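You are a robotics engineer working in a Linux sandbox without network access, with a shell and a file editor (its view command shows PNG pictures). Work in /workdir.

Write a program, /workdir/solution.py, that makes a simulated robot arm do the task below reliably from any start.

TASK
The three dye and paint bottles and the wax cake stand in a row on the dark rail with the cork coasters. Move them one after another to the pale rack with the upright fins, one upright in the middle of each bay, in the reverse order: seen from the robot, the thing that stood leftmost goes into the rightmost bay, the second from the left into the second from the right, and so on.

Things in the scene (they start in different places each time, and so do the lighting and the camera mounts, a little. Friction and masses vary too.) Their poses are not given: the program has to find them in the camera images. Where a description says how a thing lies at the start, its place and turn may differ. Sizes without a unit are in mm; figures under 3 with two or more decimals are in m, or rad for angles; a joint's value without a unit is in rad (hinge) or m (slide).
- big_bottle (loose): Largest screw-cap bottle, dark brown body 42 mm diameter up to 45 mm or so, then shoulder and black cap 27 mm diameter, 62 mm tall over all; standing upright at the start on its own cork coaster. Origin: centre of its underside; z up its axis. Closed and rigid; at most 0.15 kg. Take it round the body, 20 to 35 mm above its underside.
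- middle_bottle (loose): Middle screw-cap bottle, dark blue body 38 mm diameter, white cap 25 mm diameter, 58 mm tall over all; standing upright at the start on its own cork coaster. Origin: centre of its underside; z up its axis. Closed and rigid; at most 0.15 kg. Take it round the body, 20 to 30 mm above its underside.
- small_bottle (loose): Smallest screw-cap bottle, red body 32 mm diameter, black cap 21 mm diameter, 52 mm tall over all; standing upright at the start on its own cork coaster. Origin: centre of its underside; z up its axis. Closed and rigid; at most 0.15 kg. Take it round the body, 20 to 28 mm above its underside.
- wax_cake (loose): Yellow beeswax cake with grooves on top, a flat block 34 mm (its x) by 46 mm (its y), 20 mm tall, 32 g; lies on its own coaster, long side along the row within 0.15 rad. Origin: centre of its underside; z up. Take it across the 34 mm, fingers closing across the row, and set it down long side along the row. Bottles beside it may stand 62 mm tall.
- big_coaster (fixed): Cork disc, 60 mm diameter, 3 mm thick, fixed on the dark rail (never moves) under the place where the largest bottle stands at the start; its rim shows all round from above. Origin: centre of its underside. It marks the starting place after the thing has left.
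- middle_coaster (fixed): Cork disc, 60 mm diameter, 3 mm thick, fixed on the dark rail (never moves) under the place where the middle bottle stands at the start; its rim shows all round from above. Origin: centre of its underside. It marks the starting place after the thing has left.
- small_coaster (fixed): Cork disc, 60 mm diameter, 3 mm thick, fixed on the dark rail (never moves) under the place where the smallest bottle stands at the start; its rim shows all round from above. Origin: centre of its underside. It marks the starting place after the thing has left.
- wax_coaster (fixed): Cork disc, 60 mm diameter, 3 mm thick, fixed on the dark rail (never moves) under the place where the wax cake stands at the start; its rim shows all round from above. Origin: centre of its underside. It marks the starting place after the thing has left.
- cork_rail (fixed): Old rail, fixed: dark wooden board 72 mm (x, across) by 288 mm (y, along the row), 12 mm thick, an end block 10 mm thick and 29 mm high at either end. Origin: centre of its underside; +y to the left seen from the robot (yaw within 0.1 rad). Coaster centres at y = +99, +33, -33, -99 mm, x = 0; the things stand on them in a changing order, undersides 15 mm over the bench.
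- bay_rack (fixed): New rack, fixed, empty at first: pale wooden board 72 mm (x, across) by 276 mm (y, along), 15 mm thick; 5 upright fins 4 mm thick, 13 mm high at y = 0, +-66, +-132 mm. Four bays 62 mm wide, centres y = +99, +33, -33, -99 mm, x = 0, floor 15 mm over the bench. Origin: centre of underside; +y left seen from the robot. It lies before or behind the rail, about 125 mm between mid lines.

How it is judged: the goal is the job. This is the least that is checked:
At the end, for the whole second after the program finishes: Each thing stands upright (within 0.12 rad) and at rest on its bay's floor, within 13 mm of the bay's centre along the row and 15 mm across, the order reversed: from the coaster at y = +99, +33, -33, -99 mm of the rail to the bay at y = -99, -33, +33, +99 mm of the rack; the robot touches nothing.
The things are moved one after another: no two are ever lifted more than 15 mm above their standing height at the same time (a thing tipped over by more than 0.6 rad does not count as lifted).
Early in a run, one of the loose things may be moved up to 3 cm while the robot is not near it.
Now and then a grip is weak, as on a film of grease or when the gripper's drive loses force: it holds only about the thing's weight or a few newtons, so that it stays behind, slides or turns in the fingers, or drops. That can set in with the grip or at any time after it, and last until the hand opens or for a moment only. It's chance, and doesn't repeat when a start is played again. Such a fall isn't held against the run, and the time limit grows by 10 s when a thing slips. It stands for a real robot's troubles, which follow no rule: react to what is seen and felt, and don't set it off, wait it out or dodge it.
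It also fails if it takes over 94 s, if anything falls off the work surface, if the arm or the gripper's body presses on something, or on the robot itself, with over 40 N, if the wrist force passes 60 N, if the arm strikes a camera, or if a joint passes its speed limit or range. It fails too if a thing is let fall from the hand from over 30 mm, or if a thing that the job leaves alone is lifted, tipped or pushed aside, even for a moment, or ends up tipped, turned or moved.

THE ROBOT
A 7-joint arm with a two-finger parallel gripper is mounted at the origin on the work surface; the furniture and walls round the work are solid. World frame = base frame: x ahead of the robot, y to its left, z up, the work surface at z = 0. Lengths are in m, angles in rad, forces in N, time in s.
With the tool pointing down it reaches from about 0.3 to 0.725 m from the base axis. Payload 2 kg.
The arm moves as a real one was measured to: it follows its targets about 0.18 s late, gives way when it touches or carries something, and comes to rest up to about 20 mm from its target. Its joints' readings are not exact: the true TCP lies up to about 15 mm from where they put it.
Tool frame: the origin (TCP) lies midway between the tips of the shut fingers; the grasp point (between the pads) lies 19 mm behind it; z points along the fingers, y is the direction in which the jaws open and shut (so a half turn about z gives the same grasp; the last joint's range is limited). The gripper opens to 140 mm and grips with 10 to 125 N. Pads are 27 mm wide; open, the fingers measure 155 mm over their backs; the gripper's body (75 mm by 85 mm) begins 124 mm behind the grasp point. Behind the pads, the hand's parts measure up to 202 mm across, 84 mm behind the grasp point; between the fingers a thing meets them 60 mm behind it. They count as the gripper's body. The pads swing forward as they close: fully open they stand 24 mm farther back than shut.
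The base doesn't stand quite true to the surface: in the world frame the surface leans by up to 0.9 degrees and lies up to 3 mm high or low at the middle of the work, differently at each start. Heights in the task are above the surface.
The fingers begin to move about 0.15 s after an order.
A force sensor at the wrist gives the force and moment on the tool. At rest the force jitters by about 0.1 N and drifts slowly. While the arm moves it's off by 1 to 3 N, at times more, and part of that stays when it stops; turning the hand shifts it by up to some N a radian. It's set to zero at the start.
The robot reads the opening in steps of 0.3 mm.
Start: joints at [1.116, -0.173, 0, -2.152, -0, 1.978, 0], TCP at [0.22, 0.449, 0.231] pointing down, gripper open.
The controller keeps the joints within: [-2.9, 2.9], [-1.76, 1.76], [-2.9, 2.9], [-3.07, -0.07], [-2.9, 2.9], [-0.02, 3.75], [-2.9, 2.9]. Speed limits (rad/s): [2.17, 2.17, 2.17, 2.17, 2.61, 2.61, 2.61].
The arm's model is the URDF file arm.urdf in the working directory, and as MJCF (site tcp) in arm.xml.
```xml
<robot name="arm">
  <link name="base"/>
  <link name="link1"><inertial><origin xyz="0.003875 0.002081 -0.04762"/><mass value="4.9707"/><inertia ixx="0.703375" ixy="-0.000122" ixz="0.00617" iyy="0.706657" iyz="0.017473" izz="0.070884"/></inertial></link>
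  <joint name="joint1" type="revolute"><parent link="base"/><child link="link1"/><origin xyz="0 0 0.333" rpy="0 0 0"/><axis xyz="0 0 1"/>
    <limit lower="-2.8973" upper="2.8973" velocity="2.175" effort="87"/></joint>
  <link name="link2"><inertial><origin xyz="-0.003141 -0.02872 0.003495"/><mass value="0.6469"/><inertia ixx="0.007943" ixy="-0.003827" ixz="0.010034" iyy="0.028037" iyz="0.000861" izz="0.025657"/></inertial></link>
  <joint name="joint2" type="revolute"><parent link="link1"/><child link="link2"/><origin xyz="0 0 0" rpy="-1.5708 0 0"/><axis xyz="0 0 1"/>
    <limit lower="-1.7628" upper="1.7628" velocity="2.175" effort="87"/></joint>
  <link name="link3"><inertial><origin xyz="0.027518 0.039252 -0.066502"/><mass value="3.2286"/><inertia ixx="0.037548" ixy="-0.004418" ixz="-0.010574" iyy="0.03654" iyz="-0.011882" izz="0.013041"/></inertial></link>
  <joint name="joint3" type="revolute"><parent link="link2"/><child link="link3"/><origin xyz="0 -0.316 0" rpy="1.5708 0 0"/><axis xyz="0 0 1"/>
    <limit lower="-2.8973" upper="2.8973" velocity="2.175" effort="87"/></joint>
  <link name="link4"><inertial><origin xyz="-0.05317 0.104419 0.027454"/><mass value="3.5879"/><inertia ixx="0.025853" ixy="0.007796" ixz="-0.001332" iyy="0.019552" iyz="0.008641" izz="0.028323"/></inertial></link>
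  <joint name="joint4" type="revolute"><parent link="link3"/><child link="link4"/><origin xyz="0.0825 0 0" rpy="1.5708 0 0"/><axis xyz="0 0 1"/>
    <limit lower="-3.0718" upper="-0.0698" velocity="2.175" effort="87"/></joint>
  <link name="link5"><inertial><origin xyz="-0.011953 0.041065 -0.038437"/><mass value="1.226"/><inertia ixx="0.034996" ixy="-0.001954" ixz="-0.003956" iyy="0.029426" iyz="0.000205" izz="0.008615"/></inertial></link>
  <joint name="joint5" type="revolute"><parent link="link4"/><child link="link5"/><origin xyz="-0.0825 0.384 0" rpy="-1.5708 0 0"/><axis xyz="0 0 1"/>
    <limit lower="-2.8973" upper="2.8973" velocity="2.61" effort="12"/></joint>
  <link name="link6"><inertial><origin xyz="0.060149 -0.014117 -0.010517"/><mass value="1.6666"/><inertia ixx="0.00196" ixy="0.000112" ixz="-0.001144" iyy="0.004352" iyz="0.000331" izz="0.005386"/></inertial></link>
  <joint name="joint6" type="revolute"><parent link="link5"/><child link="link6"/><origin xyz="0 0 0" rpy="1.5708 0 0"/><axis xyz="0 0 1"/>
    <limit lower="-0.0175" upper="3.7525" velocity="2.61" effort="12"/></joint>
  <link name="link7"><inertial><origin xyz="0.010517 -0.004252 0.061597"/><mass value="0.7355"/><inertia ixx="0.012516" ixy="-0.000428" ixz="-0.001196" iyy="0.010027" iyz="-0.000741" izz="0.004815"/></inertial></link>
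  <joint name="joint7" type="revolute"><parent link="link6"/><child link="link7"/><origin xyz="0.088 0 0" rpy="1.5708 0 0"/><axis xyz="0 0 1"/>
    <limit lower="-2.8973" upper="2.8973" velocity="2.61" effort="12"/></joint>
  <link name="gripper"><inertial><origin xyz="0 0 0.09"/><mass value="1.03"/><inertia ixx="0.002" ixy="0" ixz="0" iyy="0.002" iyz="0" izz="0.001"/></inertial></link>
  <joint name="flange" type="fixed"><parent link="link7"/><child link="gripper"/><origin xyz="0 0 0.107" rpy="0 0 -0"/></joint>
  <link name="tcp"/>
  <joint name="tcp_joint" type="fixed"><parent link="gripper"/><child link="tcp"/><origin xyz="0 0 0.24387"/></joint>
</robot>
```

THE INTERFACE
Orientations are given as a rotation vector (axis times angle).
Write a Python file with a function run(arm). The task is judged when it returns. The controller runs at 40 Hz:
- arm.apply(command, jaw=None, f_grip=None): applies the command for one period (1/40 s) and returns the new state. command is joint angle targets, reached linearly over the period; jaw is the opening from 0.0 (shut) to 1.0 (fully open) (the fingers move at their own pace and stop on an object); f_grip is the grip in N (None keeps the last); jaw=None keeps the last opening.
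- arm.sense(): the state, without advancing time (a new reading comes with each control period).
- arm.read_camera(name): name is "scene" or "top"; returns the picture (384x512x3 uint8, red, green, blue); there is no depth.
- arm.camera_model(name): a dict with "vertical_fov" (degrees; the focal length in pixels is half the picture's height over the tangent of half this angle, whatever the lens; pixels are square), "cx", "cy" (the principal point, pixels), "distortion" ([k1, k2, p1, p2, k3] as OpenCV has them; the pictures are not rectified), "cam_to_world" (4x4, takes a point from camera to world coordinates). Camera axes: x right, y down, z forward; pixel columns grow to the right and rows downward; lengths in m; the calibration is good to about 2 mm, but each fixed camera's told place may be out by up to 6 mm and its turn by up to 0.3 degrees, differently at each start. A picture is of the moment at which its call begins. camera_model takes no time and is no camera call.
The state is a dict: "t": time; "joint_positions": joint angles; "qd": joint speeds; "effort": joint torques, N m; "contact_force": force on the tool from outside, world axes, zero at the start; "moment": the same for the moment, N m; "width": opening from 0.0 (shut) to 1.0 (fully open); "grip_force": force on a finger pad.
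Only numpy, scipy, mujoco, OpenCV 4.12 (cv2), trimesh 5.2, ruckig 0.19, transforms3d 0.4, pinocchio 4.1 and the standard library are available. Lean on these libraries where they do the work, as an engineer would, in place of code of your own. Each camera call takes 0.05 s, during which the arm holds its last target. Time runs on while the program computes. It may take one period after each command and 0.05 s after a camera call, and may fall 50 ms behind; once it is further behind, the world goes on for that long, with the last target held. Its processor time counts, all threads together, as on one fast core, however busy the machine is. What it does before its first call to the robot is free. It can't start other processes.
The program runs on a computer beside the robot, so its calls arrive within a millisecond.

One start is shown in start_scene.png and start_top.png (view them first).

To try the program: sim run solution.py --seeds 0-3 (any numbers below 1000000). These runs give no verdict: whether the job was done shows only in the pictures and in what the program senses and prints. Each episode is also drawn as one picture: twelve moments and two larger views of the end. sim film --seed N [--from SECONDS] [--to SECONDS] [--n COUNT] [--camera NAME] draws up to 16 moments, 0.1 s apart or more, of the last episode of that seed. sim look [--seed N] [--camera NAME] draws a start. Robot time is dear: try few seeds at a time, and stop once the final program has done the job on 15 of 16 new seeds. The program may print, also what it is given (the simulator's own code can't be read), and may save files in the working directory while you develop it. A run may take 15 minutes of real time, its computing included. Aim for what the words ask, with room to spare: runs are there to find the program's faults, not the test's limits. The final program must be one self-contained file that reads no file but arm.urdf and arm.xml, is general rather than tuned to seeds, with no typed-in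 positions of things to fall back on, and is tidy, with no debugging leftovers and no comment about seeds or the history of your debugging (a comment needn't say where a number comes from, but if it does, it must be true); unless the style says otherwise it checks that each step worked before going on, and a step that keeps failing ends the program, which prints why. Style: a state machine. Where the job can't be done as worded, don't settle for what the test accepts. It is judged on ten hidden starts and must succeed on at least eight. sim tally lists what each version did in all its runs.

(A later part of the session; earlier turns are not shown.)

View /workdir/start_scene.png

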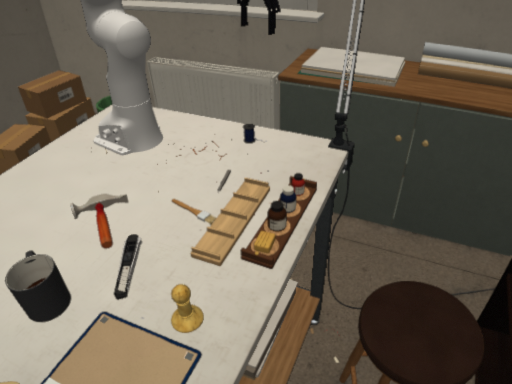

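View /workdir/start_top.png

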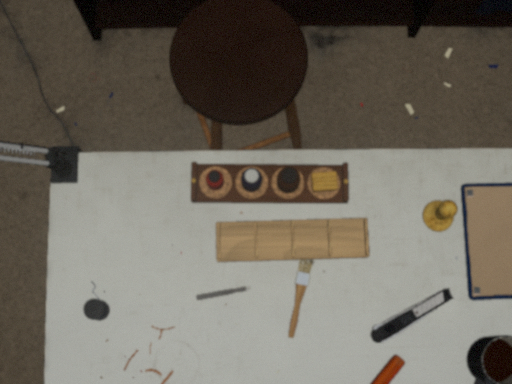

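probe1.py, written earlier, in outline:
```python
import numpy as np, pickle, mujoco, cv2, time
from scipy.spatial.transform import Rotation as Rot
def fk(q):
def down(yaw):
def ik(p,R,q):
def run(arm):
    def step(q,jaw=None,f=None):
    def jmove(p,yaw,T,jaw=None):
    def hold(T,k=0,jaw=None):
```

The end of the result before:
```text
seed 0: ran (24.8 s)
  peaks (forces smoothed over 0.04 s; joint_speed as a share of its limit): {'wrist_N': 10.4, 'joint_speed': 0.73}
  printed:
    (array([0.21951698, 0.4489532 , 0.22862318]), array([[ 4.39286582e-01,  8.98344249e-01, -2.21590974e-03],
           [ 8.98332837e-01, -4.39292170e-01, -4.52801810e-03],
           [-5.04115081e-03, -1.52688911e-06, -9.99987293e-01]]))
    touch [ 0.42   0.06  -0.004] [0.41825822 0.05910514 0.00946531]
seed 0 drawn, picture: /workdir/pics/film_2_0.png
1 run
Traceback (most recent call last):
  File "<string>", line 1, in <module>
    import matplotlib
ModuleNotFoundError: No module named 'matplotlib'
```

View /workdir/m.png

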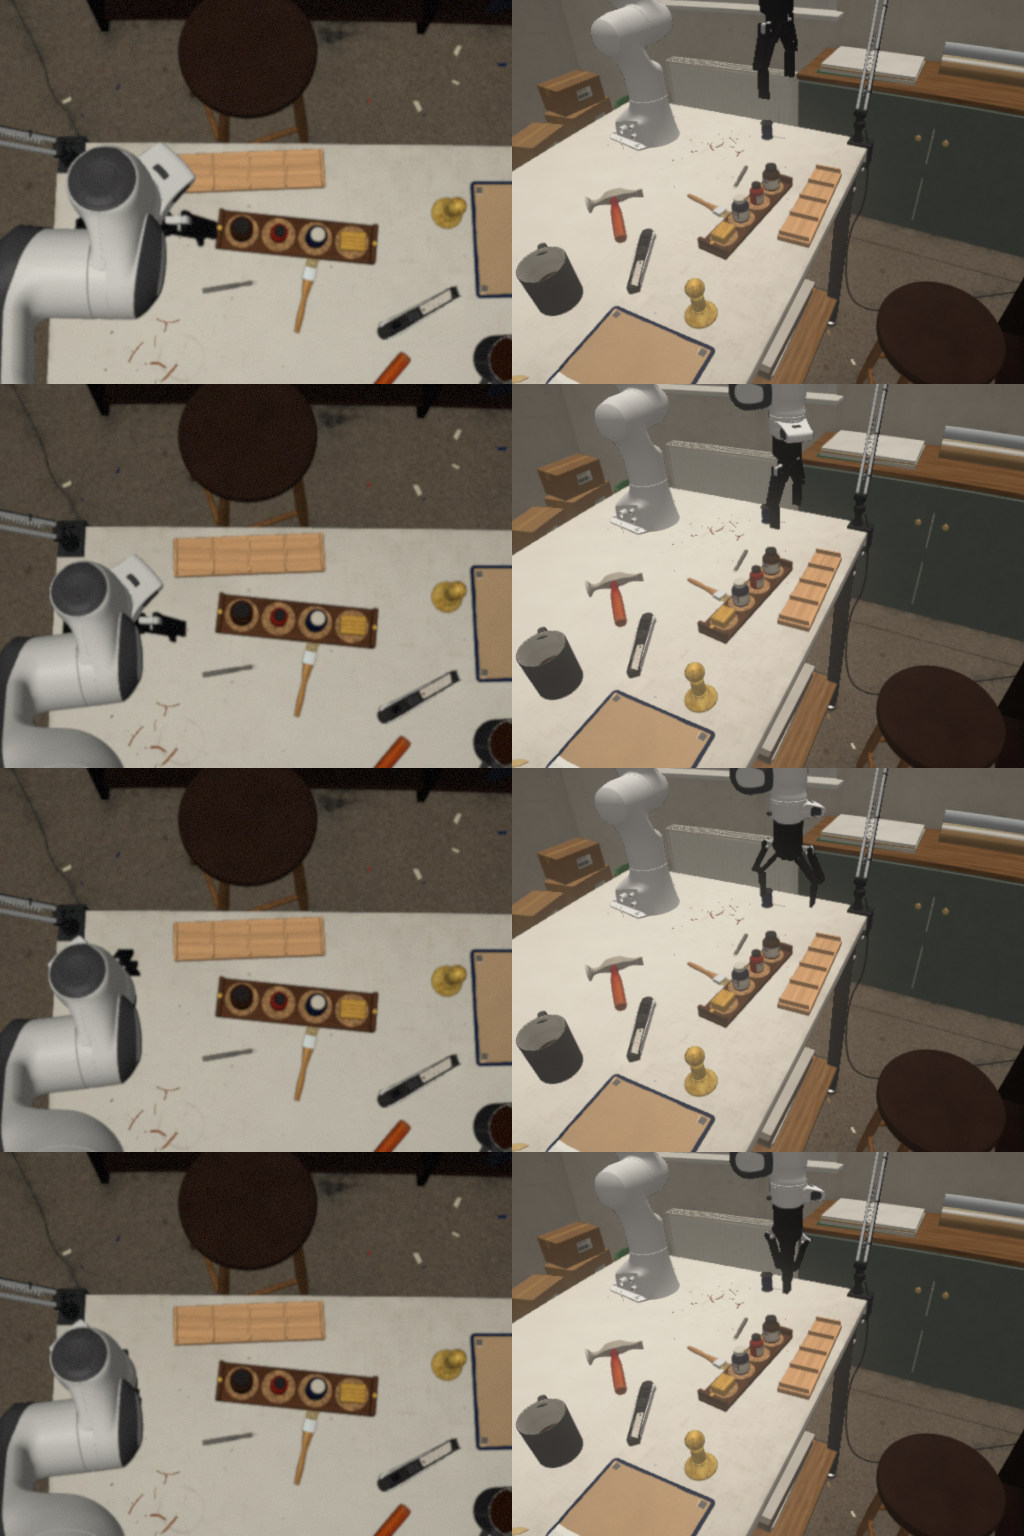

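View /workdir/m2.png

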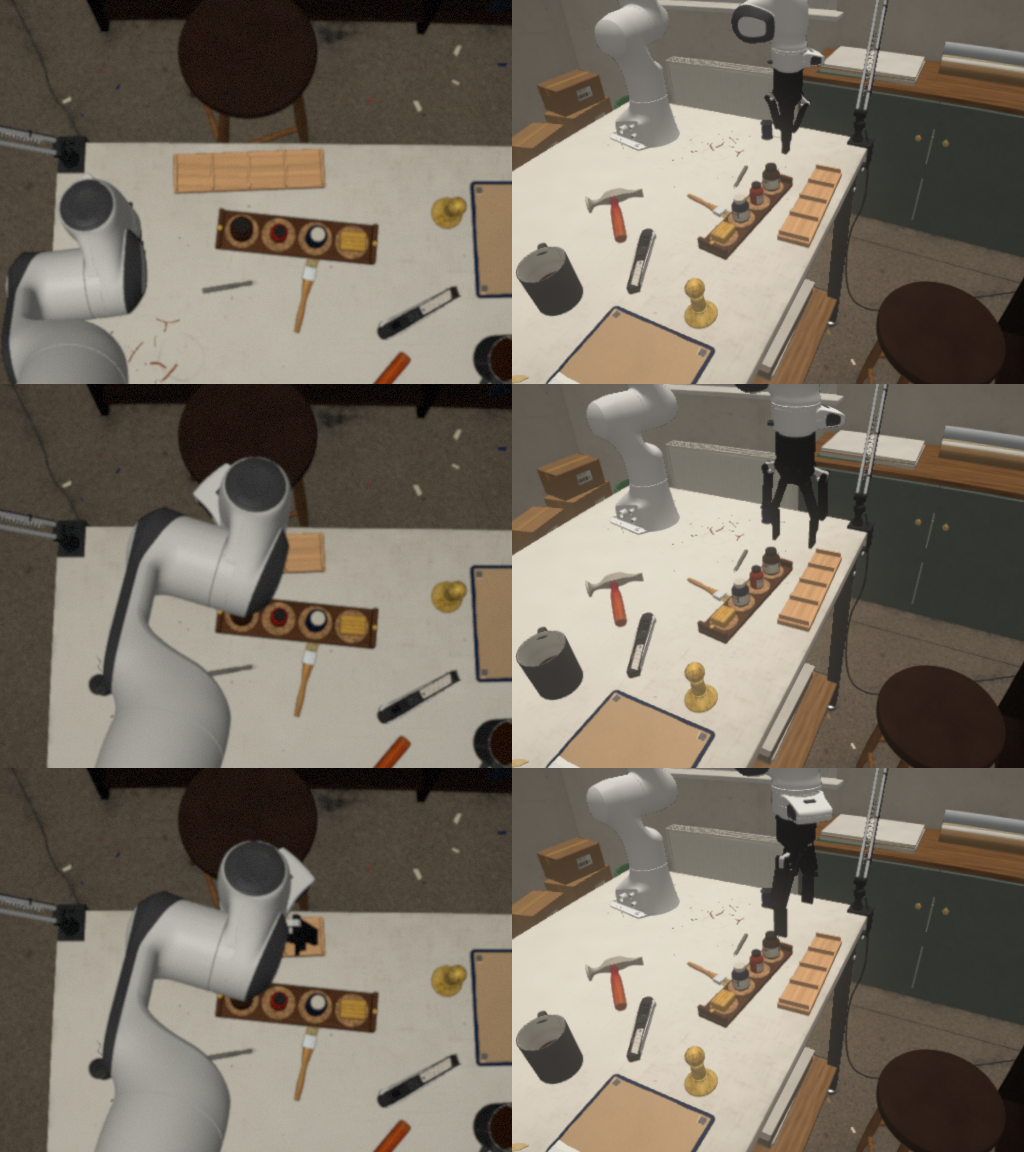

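```bash
cd /workdir; cat > v2.py <<'E'
import pickle,numpy as np
from probe1 import fk
np.set_printoptions(precision=1,suppress=True,linewidth=200)
d=pickle.load(open('data/p1.pkl','rb'))
for s in d['log'][::6]:
    a=fk(s['qdes'])[0];b=fk(s['joint_positions'])[0]
    print(f"{s['t']:.2f}",a*1e3,(b-a)*1e3,(s['joint_positions']-s['qdes'])*1e3,'I',s['I']*1e3,s['contact_force'],round(s['width'],2))
E
python v2.py
```

```text
0.12 [219.5 448.9 228.6] [-0.  0. -0.] [ 0.1  0.  -0.  -0.  -0.   0.  -0. ] I [0. 0. 0. 0. 0. 0. 0.] [ 0.  -0.1  0.1] 1.0
0.28 [221.6 447.5 228.5] [-2.1  1.3 -0.3] [ 5.   1.9 -0.   1.3  0.  -0.3 -0. ] I [0. 0. 0. 0. 0. 0. 0.] [-0.  -0.3 -0. ] 1.0
0.42 [231.3 440.7 228.1] [-11.7   7.8  -1.1] [28.2  9.2 -0.   7.7 -0.  -1.9 -0. ] I [0. 0. 0. 0. 0. 0. 0.] [-0.7  0.   0. ] 1.0
0.57 [251.5 425.4 227.1] [-26.3  20.2  -0.6] [66.  20.3 -0.  21.2 -0.  -5.3 -0. ] I [0. 0. 0. 0. 0. 0. 0.] [-1.6  1.3 -0.8] 1.0
0.72 [281.4 399.3 225.6] [-38.   35.4  -0.2] [103.6  36.9  -0.2  40.3  -0.  -10.8  -0. ] I [0. 0. 0. 0. 0. 0. 0.] [-1.6  0.3 -0.1] 1.0
0.88 [317.5 361.2 223.3] [-43.7  51.2  -1.2] [136.5  58.6  -1.6  61.7  -0.  -18.1  -0. ] I [0. 0. 0. 0. 0. 0. 0.] [-0.9  1.2 -0.5] 1.0
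1.02 [354.1 311.7 220.4] [-42.6  65.1  -2. ] [162.5  77.7  -4.5  80.5   0.  -26.8  -0. ] I [0. 0. 0. 0. 0. 0. 0.] [ 1.5  1.9 -0.3] 1.0
1.18 [385.8 253.7 217. ] [-35.4  74.4  -1.3] [178.   88.2  -7.7  93.2   0.  -36.2  -0.1] I [0. 0. 0. 0. 0. 0. 0.] [ 0.9  0.2 -0.2] 1.0
1.32 [408.6 192.4 213.3] [-23.7  77.5   0.1] [181.1  91.5 -10.5  98.5  -0.  -41.3   0. ] I [0. 0. 0. 0. 0. 0. 0.] [ 0.5  0.3 -0.3] 1.0
1.48 [421.4 133.6 209.6] [-11.   73.6   0.8] [171.6  89.6 -12.2  96.5  -0.  -41.7  -0.1] I [0. 0. 0. 0. 0. 0. 0.] [ 1.6 -0.1  0.1] 1.0
1.62 [425.8  82.9 206.1] [-1.  63.3  0.7] [150.6  83.9 -12.8  89.    0.  -40.1  -0.3] I [0. 0. 0. 0. 0. 0. 0.] [ 1.8 -0.2  0.7] 1.0
1.77 [425.1  43.8 203.3] [ 4.6 48.9  0.2] [121.   74.7 -12.9  77.3  -0.  -37.6  -0.3] I [0. 0. 0. 0. 0. 0. 0.] [ 1.2 -0.7 -0.4] 1.0
1.93 [422.6  17.8 201.4] [ 5.7 32.9 -0.7] [ 86.6  63.1 -12.9  63.2  -0.  -34.6  -0.3] I [0. 0. 0. 0. 0. 0. 0.] [ 2.1 -1.5 -0.4] 1.0
2.08 [420.7   4.3 200.3] [ 3.9 17.9 -1.7] [ 52.8  51.1 -12.9  48.8  -0.  -31.3  -0.4] I [0. 0. 0. 0. 0. 0. 0.] [ 1.  -2.  -0.4] 1.0
2.23 [420.    0.2 200. ] [ 1.4  6.5 -2.5] [ 26.1  40.8 -12.9  36.8  -0.  -28.4  -0.3] I [0. 0. 0. 0. 0. 0. 0.] [ 0.4 -1.8 -0.1] 1.0
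2.38 [420.  -0. 200.] [-0.3  1.5 -3. ] [ 14.1  34.7 -12.9  29.9  -0.  -26.5  -0.3] I [0. 0. 0. 0. 0. 0. 0.] [ 0.8 -1.6 -0.5] 1.0
2.52 [420.  -0. 200.] [-0.7  1.3 -3.1] [ 13.5  32.9 -12.9  27.9  -0.  -25.6  -0.3] I [0. 0. 0. 0. 0. 0. 0.] [ 1.  -1.1 -0.4] 1.0
2.67 [420.  -0. 200.] [-0.7  1.3 -3.2] [ 13.5  32.9 -12.9  27.6  -0.  -25.3  -0.3] I [0. 0. 0. 0. 0. 0. 0.] [ 1.1 -0.9 -0.4] 1.0
2.83 [420.  -0. 200.] [-0.6  1.3 -3.1] [ 13.5  32.8 -12.8  27.6  -0.  -25.2  -0.4] I [0. 0. 0. 0. 0. 0. 0.] [ 1.1 -1.  -0.4] 1.0
2.98 [420.  -0. 200.] [-0.7  1.3 -3.2] [ 13.5  32.9 -12.8  27.6  -0.  -25.2  -0.3] I [0. 0. 0. 0. 0. 0. 0.] [ 1.1 -1.1 -0.4] 1.0
3.12 [420.  -0. 200.] [-0.7  1.2 -3.2] [ 13.5  32.8 -12.9  27.6  -0.  -25.3  -0.4] I [0. 0. 0. 0. 0. 0. 0.] [ 1.3 -0.9 -0.5] 1.0
3.27 [420.  -0. 200.] [-0.4  1.3 -3.1] [ 13.5  32.6 -12.9  27.2   0.  -24.   -0.4] I [ -6.1 -14.8   5.8 -12.4   0.   11.3   0.2] [ 1.2 -0.9 -0.4] 1.0
3.42 [420.  -0. 200.] [ 0.9  1.4 -2.8] [ 13.   27.5 -11.8  21.9   0.  -15.5  -0.3] I [-12.2 -28.8  11.5 -23.9   0.   20.7   0.3] [ 1.1 -1.1 -0.3] 1.0
3.58 [420.  -0. 200.] [ 1.1  1.3 -1.6] [ 9.  15.9 -7.2 12.3 -0.  -6.9 -0.4] I [-17.4 -39.1  16.  -32.    0.   25.9   0.5] [ 0.9 -0.9 -0.3] 1.0
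3.73 [420.  -0. 200.] [ 0.2  0.7 -0.1] [ 3.6  2.4 -2.3  2.3 -0.  -1.7 -0.3] I [-20.4 -43.7  18.3 -35.7   0.   27.9   0.6] [ 0.7 -1.  -0.3] 1.0
3.88 [420.  -0. 200.] [-0.9  0.1  1. ] [-0.2 -7.7  0.7 -4.9 -0.   0.8 -0.4] I [-21.2 -42.7  18.7 -35.2   0.   28.1   0.8] [ 1.1 -1.1 -0.1] 1.0
4.03 [420.  -0. 200.] [-1.5 -0.2  1.2] [ -1.7 -11.5   1.5  -8.1  -0.    1.9  -0.4] I [-20.7 -38.3  18.2 -32.3   0.   27.5   0.9] [ 0.8 -0.8 -0. ] 1.0
4.17 [420.  -0. 200.] [-1.6 -0.3  1. ] [ -1.9 -11.5   1.5  -8.5   0.    2.2  -0.3] I [-19.9 -33.2  17.5 -28.5   0.   26.6   1.1] [ 1.  -0.7 -0.1] 1.0
4.42 [420.   0. 200.] [-1.6 -0.3  1. ] [ -1.9 -11.5   1.5  -8.5  -0.    2.1  -0.3] I [-19.1 -28.   16.8 -24.7   0.   25.6   1.2] [ 1.1 -0.8 -0.1] 1.0
4.58 [420.9   1.5 196.2] [-2.5 -1.8  4.8] [ -5.3 -17.9   1.5  -4.1  -0.   -8.6  -3.8] I [-19.1 -28.   16.8 -24.7   0.   25.6   1.2] [ 1.  -0.8 -0.2] 1.0
4.72 [424.2   7.6 180.5] [-5.  -7.7 19.4] [-19.8 -44.4   2.2  10.4  -0.  -46.5 -18.3] I [-19.1 -28.   16.8 -24.7   0.   25.6   1.2] [ 1.1 -1.   0.5] 1.0
4.88 [428.1  18.9 152.2] [ -5.9 -16.9  38.4] [-45.3 -83.2   7.5  24.4  -0.  -90.4 -44.2] I [-19.1 -28.   16.8 -24.7   0.   25.6   1.2] [ 0.9 -1.7  1. ] 1.0
5.03 [429.3  32.9 117.4] [ -2.7 -23.3  50. ] [ -63.  -109.2   11.4   31.1    0.  -116.4  -61.9] I [-19.1 -28.   16.8 -24.7   0.   25.6   1.2] [ 1.4 -1.7  0.9] 1.0
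5.17 [426.7  46.1  84.8] [  2.3 -22.6  48.7] [ -63.2 -108.9   12.8   28.6   -0.  -113.4  -62.3] I [-19.1 -28.   16.8 -24.7   0.   25.6   1.2] [ 1.  -2.3 -0.3] 1.0
5.33 [422.8  55.3  61.8] [  4.5 -17.   35.8] [-52.3 -84.3  13.9  18.1   0.  -83.5 -51.6] I [-19.1 -28.   16.8 -24.7   0.   25.6   1.2] [ 1.1 -0.6 -1.4] 1.0
5.47 [420.3  59.5  51.4] [  2.4 -10.1  18.1] [-36.7 -48.2  14.3   3.   -0.  -39.5 -36.7] I [-19.1 -28.   16.8 -24.7   0.   25.6   1.2] [ 0.9 -0.6 -1. ] 1.0
5.62 [420.  60.  50.] [-0.9 -5.3  4.3] [-24.7 -19.1  14.3  -8.6  -0.   -4.8 -25.3] I [-19.1 -28.   16.8 -24.7   0.   25.6   1.2] [ 0.7 -0.4 -1.1] 1.0
5.78 [420.  60.  50.] [-1.4 -4.4  1.1] [-22.5 -11.5  14.3 -10.2   0.    2.7 -23. ] I [-19.1 -28.   16.8 -24.7   0.   25.6   1.2] [ 1.2 -1.3  0.2] 1.0
5.92 [420.  60.  50.] [-1.1 -4.3  1.2] [-22.5 -11.5  14.3 -10.3   0.    3.8 -23. ] I [-19.1 -28.   16.8 -24.7   0.   25.6   1.2] [ 1.4 -0.9 -0. ] 1.0
6.08 [420.  60.  50.] [-1.  -4.3  1.3] [-22.5 -11.5  14.3 -10.2   0.    3.9 -22.9] I [-19.1 -28.   16.8 -24.7   0.   25.6   1.2] [ 1.2 -1.   0. ] 1.0
6.22 [420.  60.  50.] [-1.  -4.3  1.3] [-22.5 -11.5  14.3 -10.2  -0.    4.  -22.9] I [-19.1 -28.   16.8 -24.7   0.   25.6   1.2] [ 1.2 -1.  -0.3] 1.0
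6.38 [420.  60.  50.] [-1.  -4.3  1.3] [-22.5 -11.5  14.3 -10.2  -0.    3.9 -23. ] I [-19.1 -28.   16.8 -24.7   0.   25.6   1.2] [ 1.4 -0.9 -0.2] 1.0
6.53 [420.  60.  50.] [-1.  -4.3  1.3] [-22.5 -11.5  14.3 -10.2  -0.    3.9 -22.9] I [-12.3 -24.6  12.6 -21.6   0.   24.5   8.1] [ 1.2 -1.  -0.2] 1.0
6.67 [420.  60.  50.] [-1.  -4.   1.3] [-21.7 -11.5  14.3 -10.2  -0.    3.9 -18.1] I [ -2.3 -19.4   6.1 -17.    0.   22.7  17.8] [ 1.2 -1.   0.1] 1.0
6.83 [420.  60.  50.] [-1.3 -1.9  1.2] [-16.8 -11.5  14.3 -10.2   0.    3.9  -8.5] I [  6.7 -14.2  -0.3 -12.4   0.   20.9  24.2] [ 1.2 -1.  -0.1] 1.0
6.97 [420.  60.  50.] [-1.7  0.6  1.3] [-10.4 -11.5  13.9 -10.2   0.    3.9   0.4] I [13.1 -9.  -6.7 -7.8  0.  19.1 26.3] [ 1.  -0.7  0.1] 1.0
7.12 [420.  60.  50.] [-1.9  1.6  1.2] [ -4.1 -11.5   9.4 -10.3  -0.    3.9   4.3] I [ 16.5  -3.9 -12.3  -3.2   0.   17.4  25.1] [ 0.9 -0.9  0. ] 1.0
7.28 [420.  60.  50.] [-2.   0.9  0.8] [ -0.1 -10.5   3.3 -10.2   0.    3.9   4.4] I [ 17.5   1.1 -15.3   1.4   0.   15.6  23.2] [ 1.3 -0.9 -0.3] 1.0
7.42 [420.  60.  50.] [-2.4 -0.1 -0. ] [  1.2  -8.2  -0.6 -10.   -0.    4.    4.4] I [ 17.2   5.5 -16.    6.    0.   13.8  21.2] [ 1.  -1.1 -0.4] 1.0
7.58 [420.  60.  50.] [-1.8 -0.4 -0.5] [ 1.3 -4.9 -1.8 -7.5 -0.   3.9  4.4] I [ 16.7   8.6 -15.4  10.1   0.   12.1  19.2] [ 1.4 -0.9 -0.3] 1.0
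7.83 [420.  60.  50.] [ 0.1  0.  -0.6] [ 1.6  0.7 -1.8 -1.7  0.   4.  12.4] I [ 16.5   9.3 -15.1  11.2   0.   11.5  18.5] [ 1.4 -0.8 -0.2] 1.0
7.97 [420.  60.  50.] [ 0.5  0.3 -0.7] [ 2.3  2.2 -1.9 -0.4 -0.   3.9 76.5] I [ 16.5   9.3 -15.1  11.2   0.   11.5  18.5] [ 1.2 -1.2 -0.1] 1.0
8.12 [420.  60.  50.] [ 0.4  1.5 -0.7] [  5.    2.5  -1.9  -0.1  -0.    3.9 189.6] I [ 16.5   9.3 -15.1  11.2   0.   11.5  18.5] [ 0.8 -0.8  0.2] 1.0
8.28 [420.  60.  50.] [ 0.3  1.8 -0.8] [  5.7   2.5  -1.9  -0.1   0.    3.9 294.5] I [ 16.5   9.3 -15.1  11.2   0.   11.5  18.5] [ 1.3 -0.7 -0. ] 1.0
8.43 [420.  60.  50.] [ 0.4  1.8 -0.8] [  5.7   2.5  -1.9  -0.1  -0.    3.9 368.2] I [ 16.5   9.3 -15.1  11.2   0.   11.5  18.5] [ 0.9 -0.8  0.3] 1.0
8.57 [420.  60.  50.] [ 0.4  1.6 -0.8] [  5.7   2.5  -2.4  -0.1   0.    3.9 393.3] I [ 16.5   9.3 -15.1  11.2   0.   11.5  18.5] [ 0.7 -0.5 -0.8] 1.0
8.72 [420.  60.  50.] [ 0.4  1.3 -0.8] [  5.7   2.7  -3.   -0.1   0.    3.9 363.3] I [ 16.5   9.3 -15.1  11.2   0.   11.5  18.5] [0.8 0.1 0.4] 1.0
8.88 [420.  60.  50.] [ 0.3  1.2 -1. ] [  5.7   3.1  -3.3  -0.1   0.    4.  286. ] I [ 16.5   9.3 -15.1  11.2   0.   11.5  18.5] [-0.4  0.1 -0.8] 1.0
9.03 [420.  60.  50.] [ 0.1  1.2 -1.3] [  5.7   3.7  -3.3  -0.2   0.    3.9 183.2] I [ 16.5   9.3 -15.1  11.2   0.   11.5  18.5] [-0.7 -0.2  0.3] 1.0
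9.18 [420.  60.  50.] [-0.   1.2 -1.4] [ 5.7  4.  -3.3 -0.1 -0.   3.9 90.6] I [ 16.5   9.3 -15.1  11.2   0.   11.5  18.5] [-0.6  0.1  0.2] 1.0
9.32 [420.  60.  50.] [-0.1  1.1 -1.5] [ 5.7  4.3 -3.3 -0.1 -0.   3.9 48.1] I [ 16.5   9.3 -15.1  11.2   0.   11.5  18.5] [-0.6  0.2  0.1] 1.0
9.47 [420.  60.  50.] [-0.1  1.2 -1.6] [ 5.9  4.4 -3.3 -0.1  0.   3.9 37.9] I [ 16.5   9.3 -15.1  11.2   0.   11.5  18.5] [-0.5  0.1 -0. ] 1.0
9.62 [420.  60.  50.] [-0.1  1.4 -1.6] [ 6.2  4.4 -3.3 -0.1  0.   3.9 35.8] I [ 16.5   9.3 -15.1  11.2   0.   11.5  18.5] [-0.5  0.1  0.1] 1.0
9.78 [420.  60.  50.] [-0.1  1.4 -1.6] [ 6.3  4.4 -3.3 -0.1  0.   3.9 35.4] I [ 16.5   9.3 -15.1  11.2   0.   11.5  18.5] [-0.8 -0.2  0.1] 1.0
9.93 [420.  60.  50.] [-0.1  1.4 -1.6] [ 6.3  4.4 -3.3 -0.1 -0.   3.9 35.2] I [ 16.5   9.3 -15.1  11.2   0.   11.5  18.5] [-0.5 -0.1 -0.2] 1.0
10.07 [420.  60.  50.] [-0.2  1.4 -1.6] [ 6.3  4.4 -3.3 -0.2  0.   3.9 35.2] I [ 15.5   8.6 -14.6  11.2   0.   10.9  13.2] [-0.9 -0.2  0.1] 1.0
10.22 [420.  60.  50.] [-0.1  1.4 -1.5] [ 6.3  4.3 -3.3 -0.1 -0.   3.9 30.7] I [ 12.7   6.7 -13.1  11.3   0.    9.1  -2.2] [-0.9 -0.   0. ] 1.0
10.38 [420.  60.  50.] [-0.   1.4 -1.5] [ 6.3  4.4 -3.3  0.   0.   3.9 18.8] I [  9.8   4.7 -11.6  11.4   0.    7.4 -13.8] [-0.7 -0.1  0.1] 1.0
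10.53 [420.  60.  50.] [ 0.3  1.5 -1.3] [ 6.3  4.4 -3.3  0.6  0.   3.9  7.9] I [  7.    2.8 -10.2  11.3   0.    5.6 -20.1] [-0.9  0.1 -0. ] 1.0
10.68 [420.  60.  50.] [ 0.6  1.5 -1.1] [ 6.3  4.3 -3.3  1.1  0.   3.9  1.3] I [  4.1   0.8  -8.7  10.9   0.    3.8 -22.3] [-0.7  0.1  0.2] 1.0
10.82 [420.  60.  50.] [ 0.8  1.5 -1. ] [ 6.3  4.4 -3.3  1.4 -0.   3.9 -1.2] I [  1.3  -1.1  -7.2  10.3   0.    2.  -22.3] [-0.8 -0.1  0.2] 1.0
10.97 [420.  60.  50.] [ 0.8  1.5 -0.9] [ 6.3  4.4 -3.3  1.5  0.   3.9 -1.4] I [ -1.6  -3.1  -5.7   9.6   0.    0.3 -21.6] [-0.8 -0.   0.2] 1.0
11.12 [420.  60.  50.] [ 0.8  1.5 -0.9] [ 6.3  4.4 -3.3  1.5  0.   3.9 -1.5] I [ -4.4  -5.1  -4.2   9.    0.   -1.5 -21. ] [-0.8  0.1  0.1] 1.0
11.38 [420.  60.  50.] [ 0.9  0.9 -0.9] [ 4.7  4.3 -3.3  1.5  0.   4.  -1.5] I [ -7.   -7.   -2.7   8.3   0.   -3.3 -20.3] [-1.  -0.1 -0.1] 1.0
11.53 [420.  60.  50.] [ 1.1  0.4 -0.9] [ 3.6  4.3 -3.3  1.6  0.   3.9 -1.5] I [ -9.   -9.   -1.2   7.6   0.   -5.  -19.7] [-0.8  0.1 -0.4] 0.88
11.68 [420.  60.  50.] [ 1.1  0.  -0.9] [ 2.7  4.3 -3.3  1.5 -0.   4.  -1.4] I [-10.4 -10.9   0.3   6.9   0.   -6.8 -19. ] [-0.9 -0.1 -0.2] 0.62
11.82 [420.  60.  50.] [ 1.1 -0.3 -0.9] [ 2.   4.3 -3.3  1.5 -0.   3.9 -1.4] I [-11.5 -12.9   1.8   6.2   0.   -8.6 -18.4] [-0.6  0.2  0. ] 0.35
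11.97 [420.  60.  50.] [ 1.1 -0.4 -0.9] [ 1.8  4.3 -3.3  1.5  0.   3.9 -1.4] I [-12.3 -14.8   3.3   5.5   0.  -10.4 -17.7] [-0.6 -0.  -0.1] 0.08
12.12 [420.  60.  50.] [ 1.2 -0.3 -0.9] [ 1.8  4.3 -3.3  1.5  0.   4.  -1.5] I [-13.1 -16.8   4.7   4.8   0.  -12.1 -17.1] [-0.6  0.1 -0.1] 0.0
12.28 [420.  60.  50.] [ 1.2 -0.3 -0.9] [ 1.8  4.3 -3.3  1.6  0.   3.9 -1.5] I [-13.9 -18.7   6.2   4.1   0.  -13.9 -16.4] [-0.6  0.  -0.1] 0.0
12.43 [420.  60.  50.] [ 1.2 -0.3 -0.9] [ 1.8  4.3 -3.3  1.5  0.1  4.  -1.4] I [-14.7 -20.7   7.7   3.4   0.  -15.7 -15.8] [-0.6  0.3 -0.3] 0.0
12.57 [420.  60.  50.] [ 1.2 -0.3 -0.9] [ 1.8  4.3 -3.3  1.6  0.   3.9 -1.5] I [-15.5 -22.6   9.2   2.7  -0.  -17.4 -15.1] [-0.6  0.2  0.1] 0.0
12.72 [420.  60.  50.] [ 1.2 -0.4 -0.9] [ 1.7  4.3 -3.3  1.6 -0.   4.  -1.5] I [-16.3 -24.6  10.7   2.   -0.  -19.2 -14.5] [-0.7  0.4 -0. ] 0.0
12.97 [420.   60.   48.5] [ 1.2 -0.3  0.7] [ 1.8  0.5 -3.3  2.5  0.  -0.6 -1.5] I [-16.9 -25.9  11.7   1.5   0.  -20.4 -14. ] [-0.6  0.2 -0. ] 0.0
13.12 [420.   60.   45.5] [ 1.2 -0.3  3.7] [ 1.8 -6.8 -3.3  4.3  0.  -9.8 -1.5] I [-16.9 -25.9  11.7   1.5   0.  -20.4 -14. ] [-0.6  0.1  0. ] 0.0
13.28 [420.   60.   42.5] [ 1.2 -0.3  6.7] [  1.8 -14.2  -3.3   6.1   0.  -18.9  -1.5] I [-16.9 -25.9  11.7   1.5   0.  -20.4 -14. ] [-0.6  0.1 -0.1] 0.0
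13.43 [420.   60.   39.5] [ 1.2 -0.4  9.7] [  1.8 -21.7  -3.3   7.7  -0.  -28.1  -1.5] I [-16.9 -25.9  11.7   1.5   0.  -20.4 -14. ] [-0.7  0.1 -0. ] 0.0
13.57 [420.   60.   36.5] [ 0.8 -0.4 12. ] [  1.8 -27.7  -3.3   9.3  -0.  -37.2  -1.5] I [-16.9 -25.9  11.7   1.5   0.  -20.4 -14. ] [-0.6 -0.  -0. ] 0.0
13.72 [420.   60.   33.5] [-0.7 -0.6 12.9] [  1.8 -30.3  -3.3  10.8  -0.  -46.4  -1.5] I [-16.9 -25.9  11.7   1.5   0.  -20.4 -14. ] [-0.9  0.1 -0. ] 0.0
13.88 [420.   60.   30.5] [-2.6 -0.9 12.9] [  1.8 -31.1  -3.3  12.2   0.  -55.5  -1.4] I [-16.9 -25.9  11.7   1.5   0.  -20.4 -14. ] [-1.   0.5  0.3] 0.0
14.03 [420.   60.   27.5] [-3.7 -1.1 13.1] [  1.8 -31.6  -3.3  13.6   0.  -61.7  -1.4] I [-16.9 -25.9  11.7   1.5   0.  -20.4 -14. ] [-1.   0.2  0. ] 0.0
14.18 [420.   60.   24.5] [-3.4 -1.  13.3] [  1.8 -31.4  -3.3  14.8   0.  -63.2  -1.4] I [-16.9 -25.9  11.7   1.5   0.  -20.4 -14. ] [-0.9  0.3  0.3] 0.0
14.32 [420.   60.   21.5] [-3.  -1.  13.4] [  1.8 -30.8  -3.3  15.7   0.  -63.6  -1.4] I [-16.9 -25.9  11.7   1.5   0.  -20.4 -14. ] [-0.7  0.2 -0. ] 0.0
14.47 [420.   60.   18.5] [-2.9 -1.  13.2] [  1.8 -30.4  -3.4  15.9   0.  -63.6  -1.4] I [-16.9 -25.9  11.7   1.5   0.  -20.4 -14. ] [-0.7 -0.   0.2] 0.0
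14.62 [420.   60.   15.5] [-2.8 -1.  13.2] [  1.8 -30.4  -3.3  15.9  -0.  -63.6  -1.5] I [-16.9 -25.9  11.7   1.5   0.  -20.4 -14. ] [-0.8 -0.2 -0.1] 0.0
14.78 [420.   60.   12.5] [-2.7 -0.9 13.2] [  1.8 -30.5  -3.3  15.8   0.  -63.7  -1.5] I [-16.9 -25.9  11.7   1.5   0.  -20.4 -14. ] [-0.6  0.1  0.2] 0.0
14.93 [420.   60.    9.5] [-2.5 -0.9 13.2] [  1.8 -30.7  -3.3  15.8  -0.  -63.7  -1.4] I [-16.9 -25.9  11.7   1.5   0.  -20.4 -14. ] [-0.6 -0.2 -0.2] 0.0
15.07 [420.   60.    6.5] [-2.4 -1.  13.2] [  1.7 -30.9  -3.3  15.7   0.  -63.8  -1.5] I [-16.9 -25.9  11.7   1.5   0.  -20.4 -14. ] [-0.9  0.1  0.3] 0.0
15.22 [420.   60.    3.5] [-2.3 -0.9 13.2] [  1.8 -31.   -3.3  15.6  -0.  -63.8  -1.5] I [-16.9 -25.9  11.7   1.5   0.  -20.4 -14. ] [-0.8  0.1  0.4] 0.0
15.38 [420.   60.    0.5] [-2.2 -0.9 13.1] [  1.8 -31.1  -3.3  15.5  -0.  -63.8  -1.4] I [-16.9 -25.9  11.7   1.5   0.  -20.4 -14. ] [-0.7 -0.2 -0. ] 0.0
15.53 [420.   60.   -2.5] [-2.1 -0.9 13.1] [  1.8 -31.3  -3.3  15.4  -0.  -63.8  -1.5] I [-16.9 -25.9  11.7   1.5   0.  -20.4 -14. ] [-1.  -0.1 -0.2] 0.0
15.68 [420.  60.  -4.] [-1.8 -0.9 13.5] [  1.7 -32.2  -3.3  15.4   0.  -64.   -1.4] I [-16.9 -25.9  11.7   1.5   0.  -20.4 -14. ] [-4.4 -0.7  9.6] -0.0
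15.82 [420.  60.  -4.] [-1.8 -0.9 13.5] [  1.7 -32.2  -3.3  15.4   0.  -64.   -1.5] I [-16.9 -25.9  11.7   1.5   0.  -20.4 -14. ] [-4.6 -0.6  9.4] -0.0
15.97 [420.  60.  -4.] [-1.7 -0.9 13.5] [  1.7 -32.2  -3.3  15.5   0.  -64.   -1.4] I [-16.9 -25.9  11.7   1.5   0.  -20.4 -14. ] [-4.7 -0.4  9.6] -0.0
16.23 [420.5  60.1  -1.7] [-2.3 -1.  11.2] [  1.7 -26.8  -3.3  13.4   0.  -56.6  -1.5] I [-16.9 -25.9  11.7   1.5   0.  -20.4 -14. ] [-4.5 -0.6  9.4] -0.0
16.38 [423.9  60.6  15.3] [-5.6 -1.4 -5.7] [ 1.7 11.5 -3.3 -1.4 -0.  -3.2 -1.4] I [-16.9 -25.9  11.7   1.5   0.  -20.4 -14. ] [-4.5 -0.6  5.9] -0.0
16.52 [427.9  61.1  49.9] [ -6.5  -1.6 -37.5] [  1.7  84.3  -3.2 -27.3   0.  101.9  -1.4] I [-16.9 -25.9  11.7   1.5   0.  -20.4 -14. ] [-1.2  0.3 -1.2] -0.0
16.68 [428.1  61.2  92.9] [ -1.   -0.7 -61. ] [  1.7 141.7  -3.2 -35.4   0.  166.   -1.5] I [-16.9 -25.9  11.7   1.5   0.  -20.4 -14. ] [-1.   0.5 -1.4] -0.0
16.82 [424.   60.6 129.2] [  7.5   0.5 -56.5] [  1.7 139.5  -3.3 -20.6   0.  146.2  -1.4] I [-16.9 -25.9  11.7   1.5   0.  -20.4 -14. ] [0.5 0.9 0.4] -0.0
16.98 [420.6  60.1 147.5] [ 10.    1.  -29.4] [ 1.7 82.3 -3.2 -1.8 -0.  78.1 -1.5] I [-16.9 -25.9  11.7   1.5   0.  -20.4 -14. ] [-0.7  0.2  1.3] -0.0
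17.12 [420.  60. 150.] [ 5.5  0.4 -1.9] [ 1.7 12.9 -3.2  4.9 -0.  15.3 -1.4] I [-16.9 -25.9  11.7   1.5   0.  -20.4 -14. ] [-1.7  0.2  2.4] -0.0
17.27 [421.9  57.9 150. ] [1.4 2.2 8.1] [  7.3 -19.9  -3.2   0.3  -0.   -5.7   4.2] I [-16.9 -25.9  11.7   1.5   0.  -20.4 -14. ] [-0.9 -0.1  0.8] 0.03
17.43 [430.   48.2 150.1] [-6.8 10.8  7.7] [ 29.5 -40.7  -3.2 -20.4   0.   -6.9  28.2] I [-16.9 -25.9  11.7   1.5   0.  -20.4 -14. ] [-0.9  0.4 -0.1] 0.29
17.57 [445.4  28.2 149.7] [-21.5  23.4   6.6] [ 60.4 -78.4  -3.2 -59.7   0.1  -8.9  59.9] I [-16.9 -25.9  11.7   1.5   0.  -20.4 -14. ] [-1.7  1.4 -0.8] 0.54
17.73 [465.3  -2.2 148.1] [-33.4  36.3   8.4] [  86.1 -118.4   -3.2  -97.2   -0.   -11.8   85. ] I [-16.9 -25.9  11.7   1.5   0.  -20.4 -14. ] [-2.2  1.1 -0.3] 0.55
17.88 [485.4 -40.2 144.9] [-37.2  46.3  12.9] [  99.  -143.6   -3.2 -117.5    0.   -15.    97.9] I [-16.9 -25.9  11.7   1.5   0.  -20.4 -14. ] [-0.7  1.3 -0.3] 0.55
18.02 [501.7 -80.3 140.3] [-34.7  49.8  16.4] [  96.5 -147.1   -3.2 -119.6    0.   -18.2   95.9] I [-16.9 -25.9  11.7   1.5   0.  -20.4 -14. ] [-1.2  0.4 -0.1] 0.55
18.18 [ 512.3 -115.1  135.5] [-28.7  44.5  17. ] [  79.  -130.    -3.2 -105.1    0.   -20.7   79.5] I [-16.9 -25.9  11.7   1.5   0.  -20.4 -14. ] [-0.7 -0.4 -0.5] 0.55
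18.32 [ 517.8 -138.5  131.9] [-22.2  30.9  14.5] [ 50.6 -98.6  -3.2 -78.4   0.  -22.4  52.6] I [-16.9 -25.9  11.7   1.5   0.  -20.4 -14. ] [ 0.  -0.5  0.8] 0.55
18.48 [ 519.8 -148.7  130.2] [-16.9  13.8  10.3] [ 19.7 -62.8  -3.2 -47.3   0.  -23.1  23.3] I [-16.9 -25.9  11.7   1.5   0.  -20.4 -14. ] [-0.3 -0.8 -0.5] 0.55
18.62 [ 520. -150.  130.] [-12.8   1.3   7. ] [ -1.  -35.6  -3.2 -22.7   0.  -23.2   3.4] I [-16.9 -25.9  11.7   1.5   0.  -20.4 -14. ] [-1.  -0.2 -0.8] 0.55
18.77 [ 520. -150.  130.] [-10.4  -0.9   6.2] [ -4.2 -26.2  -2.8 -13.3   0.  -23.2  -0. ] I [-16.9 -25.9  11.7   1.5   0.  -20.4 -14. ] [-0.8  0.  -0.1] 0.55
18.93 [ 520. -150.  130.] [-9.3  0.   6.7] [ -4.2 -25.9  -0.6 -11.6   0.  -23.2  -0. ] I [-16.9 -25.9  11.7   1.5   0.  -20.4 -14. ] [-0.5 -0.   0.1] 0.55
19.07 [ 520. -150.  130.] [-9.1  0.3  6.9] [ -4.2 -25.9   0.1 -11.3   0.  -23.3  -0. ] I [-16.2 -22.   11.7   3.2   0.  -16.9 -14. ] [-0.5 -0.3 -0. ] 0.55
19.23 [ 520. -150.  130.] [-9.   0.3  6.8] [ -4.3 -25.7   0.2 -11.2   0.  -23.2   0. ] I [-14.3 -10.4  11.7   8.3  -0.   -6.5 -14. ] [-0.6 -0.1  0.3] 0.55
19.38 [ 520. -150.  130.] [-8.3  0.7  5.8] [ -4.2 -21.8   1.1  -8.8   0.  -22.9  -0. ] I [-12.4   0.7  11.5  13.   -0.    4.  -14. ] [-1.2 -0.1 -0.3] 0.55
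19.52 [ 520. -150.  130.] [-5.4  0.5  3.3] [ -4.3 -12.3   2.4  -4.5   0.  -15.6  -0. ] I [-10.5   8.9  10.7  16.2  -0.   13.2 -14. ] [-0.6 -0.   0.2] 0.55
19.68 [ 520. -150.  130.] [-2.   0.1  0.1] [-4.2 -1.3  3.3 -0.1  0.  -6.   0. ] I [ -8.6  12.3   9.4  17.4  -0.   18.3 -14. ] [-0.9  0.3 -0.1] 0.55
19.82 [ 520. -150.  130.] [ 0.3 -0.5 -1.9] [-4.2  6.3  3.4  3.4 -0.  -0.1 -0. ] I [ -6.7  11.3   7.9  16.7  -0.   19.7 -14. ] [-0.9 -0.  -0.2] 0.55
19.98 [ 520. -150.  130.] [ 1.3 -0.8 -2.1] [-4.2  8.4  3.4  5.2  0.   1.3 -0. ] I [ -4.8   7.9   6.4  14.8  -0.   19.4 -14. ] [-1.  -0.   0.2] 0.55
20.12 [ 520. -150.  130.] [ 1.8 -0.9 -1.6] [-4.2  8.4  3.5  6.4  0.   1.3 -0. ] I [ -2.9   4.1   4.8  12.2  -0.   18.8 -14. ] [-0.9  0.3  0.3] 0.55
20.38 [ 520. -150.  130.] [ 2.1 -0.9 -1.4] [-4.1  8.4  3.4  6.7  0.   1.4 -1.8] I [ -1.6   1.6   3.8  10.2  -0.   18.4 -14. ] [-0.8  0.1  0.1] 0.55
20.52 [ 520. -150.  130.] [ 2.1 -0.9 -1.4] [ -4.    8.4   3.4   6.8   0.    1.3 -41.8] I [ -1.6   1.6   3.8  10.2  -0.   18.4 -14. ] [-0.6  0.2  0.4] 0.66
20.68 [ 520. -150.  130.] [ 2.1 -0.9 -1.4] [  -4.     8.4    3.4    6.7    0.     1.3 -150. ] I [ -1.6   1.6   3.8  10.2  -0.   18.4 -14. ] [-0.6  0.2  0.1] 0.93
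20.82 [ 520. -150.  130.] [ 2.1 -0.9 -1.4] [  -4.     8.4    3.4    6.7   -0.     1.3 -261.8] I [ -1.6   1.6   3.8  10.2  -0.   18.4 -14. ] [-0.9 -0.1  0.2] 1.0
20.98 [ 520. -150.  130.] [ 2.1 -0.9 -1.4] [  -4.     8.4    3.4    6.8    0.     1.3 -349. ] I [ -1.6   1.6   3.8  10.2  -0.   18.4 -14. ] [ 0.1 -0.1 -0.3] 1.0
21.12 [ 520. -150.  130.] [ 2.1 -0.9 -1.4] [  -4.     8.4    3.4    6.8   -0.     1.5 -391.9] I [ -1.6   1.6   3.8  10.2  -0.   18.4 -14. ] [0.4 0.6 0.3] 1.0
21.27 [ 520. -150.  130.] [ 2.6 -1.  -1.3] [  -3.9    8.4    3.4    6.8    0.     2.6 -380.6] I [ -1.6   1.6   3.8  10.2  -0.   18.4 -14. ] [0.6 0.6 0.2] 1.0
21.43 [ 520. -150.  130.] [ 3.  -1.1 -1.1] [  -4.     8.4    3.4    6.9    0.     3.8 -317.7] I [ -1.6   1.6   3.8  10.2  -0.   18.4 -14. ] [ 1.   0.4 -0.3] 1.0
21.57 [ 520. -150.  130.] [ 3.4 -1.3 -1. ] [  -4.     8.4    3.4    7.    -0.     4.8 -220.2] I [ -1.6   1.6   3.8  10.2  -0.   18.4 -14. ] [ 0.9  0.  -0.1] 1.0
21.73 [ 520. -150.  130.] [ 3.6 -1.3 -0.9] [  -3.9    8.4    3.4    7.1   -0.     5.4 -119.4] I [ -1.6   1.6   3.8  10.2  -0.   18.4 -14. ] [ 1.1 -0.7  0.3] 1.0
21.88 [ 520. -150.  130.] [ 3.7 -1.4 -0.9] [ -4.    8.4   3.4   7.1  -0.    5.7 -58.3] I [ -1.6   1.6   3.8  10.2  -0.   18.4 -14. ] [ 1.  -1.2 -0. ] 1.0
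22.02 [ 520. -150.  130.] [ 3.8 -1.3 -0.9] [ -4.    8.4   3.5   7.1  -0.    5.8 -41.5] I [ -1.6   1.6   3.8  10.2  -0.   18.4 -14. ] [ 1.  -0.8  0.1] 1.0
22.18 [ 520. -150.  130.] [ 3.8 -1.4 -0.9] [ -4.    8.4   3.4   7.1  -0.    5.9 -37.6] I [ -1.6   1.6   3.8  10.2  -0.   18.4 -14. ] [ 0.9 -0.8  0.2] 1.0
22.32 [ 520. -150.  130.] [ 3.8 -1.4 -0.9] [ -4.    8.4   3.5   7.1  -0.    5.8 -36.6] I [-0.4 -1.   2.8  8.1 -0.  16.6 -2.9] [ 1.  -0.7  0. ] 1.0
22.48 [ 520. -150.  130.] [ 3.8 -1.4 -0.9] [ -4.    8.4   3.4   7.1  -0.    5.8 -27.6] I [ 1.4 -4.7  1.2  4.9 -0.  14.  12.3] [ 1.3 -0.8  0. ] 1.0
22.62 [ 520. -150.  130.] [ 3.8 -1.4 -0.9] [ -4.    8.4   3.4   7.1  -0.    5.9 -14.2] I [ 3.1 -8.5 -0.3  1.7 -0.  11.4 22.2] [ 1.1 -1.1 -0. ] 1.0
22.77 [ 520. -150.  130.] [ 3.8 -1.3 -0.9] [-4.   8.4  3.5  7.1  0.   5.9 -3.8] I [  4.9 -12.3  -1.9  -1.5  -0.1   8.7  26.5] [ 1.2 -1.  -0.2] 1.0
22.93 [ 520. -150.  130.] [ 3.8 -1.3 -0.9] [-4.   8.4  3.5  7.1  0.   5.9  1.7] I [  6.7 -16.1  -3.4  -4.7  -0.1   6.1  27. ] [ 1.2 -0.6  0.2] 1.0
23.07 [ 520. -150.  130.] [ 3.8 -1.3 -0.9] [-3.9  8.4  3.4  7.1 -0.   5.9  3.2] I [  8.5 -19.9  -5.   -7.9  -0.1   3.5  25.8] [ 1.3 -1.   0.2] 1.0
23.23 [ 520. -150.  130.] [ 3.8 -1.2 -0.9] [-3.7  8.4  3.4  7.1  0.   5.9  3.2] I [ 10.2 -23.6  -6.5 -11.1  -0.1   0.8  24.4] [ 0.9 -0.6  0.1] 1.0
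23.38 [ 520. -150.  130.] [ 4.  -0.9 -0.7] [-3.   8.1  3.5  7.1  0.   5.9  3.2] I [ 11.8 -27.4  -8.1 -14.3  -0.1  -1.8  22.9] [ 1.1 -0.7 -0.1] 1.0
```

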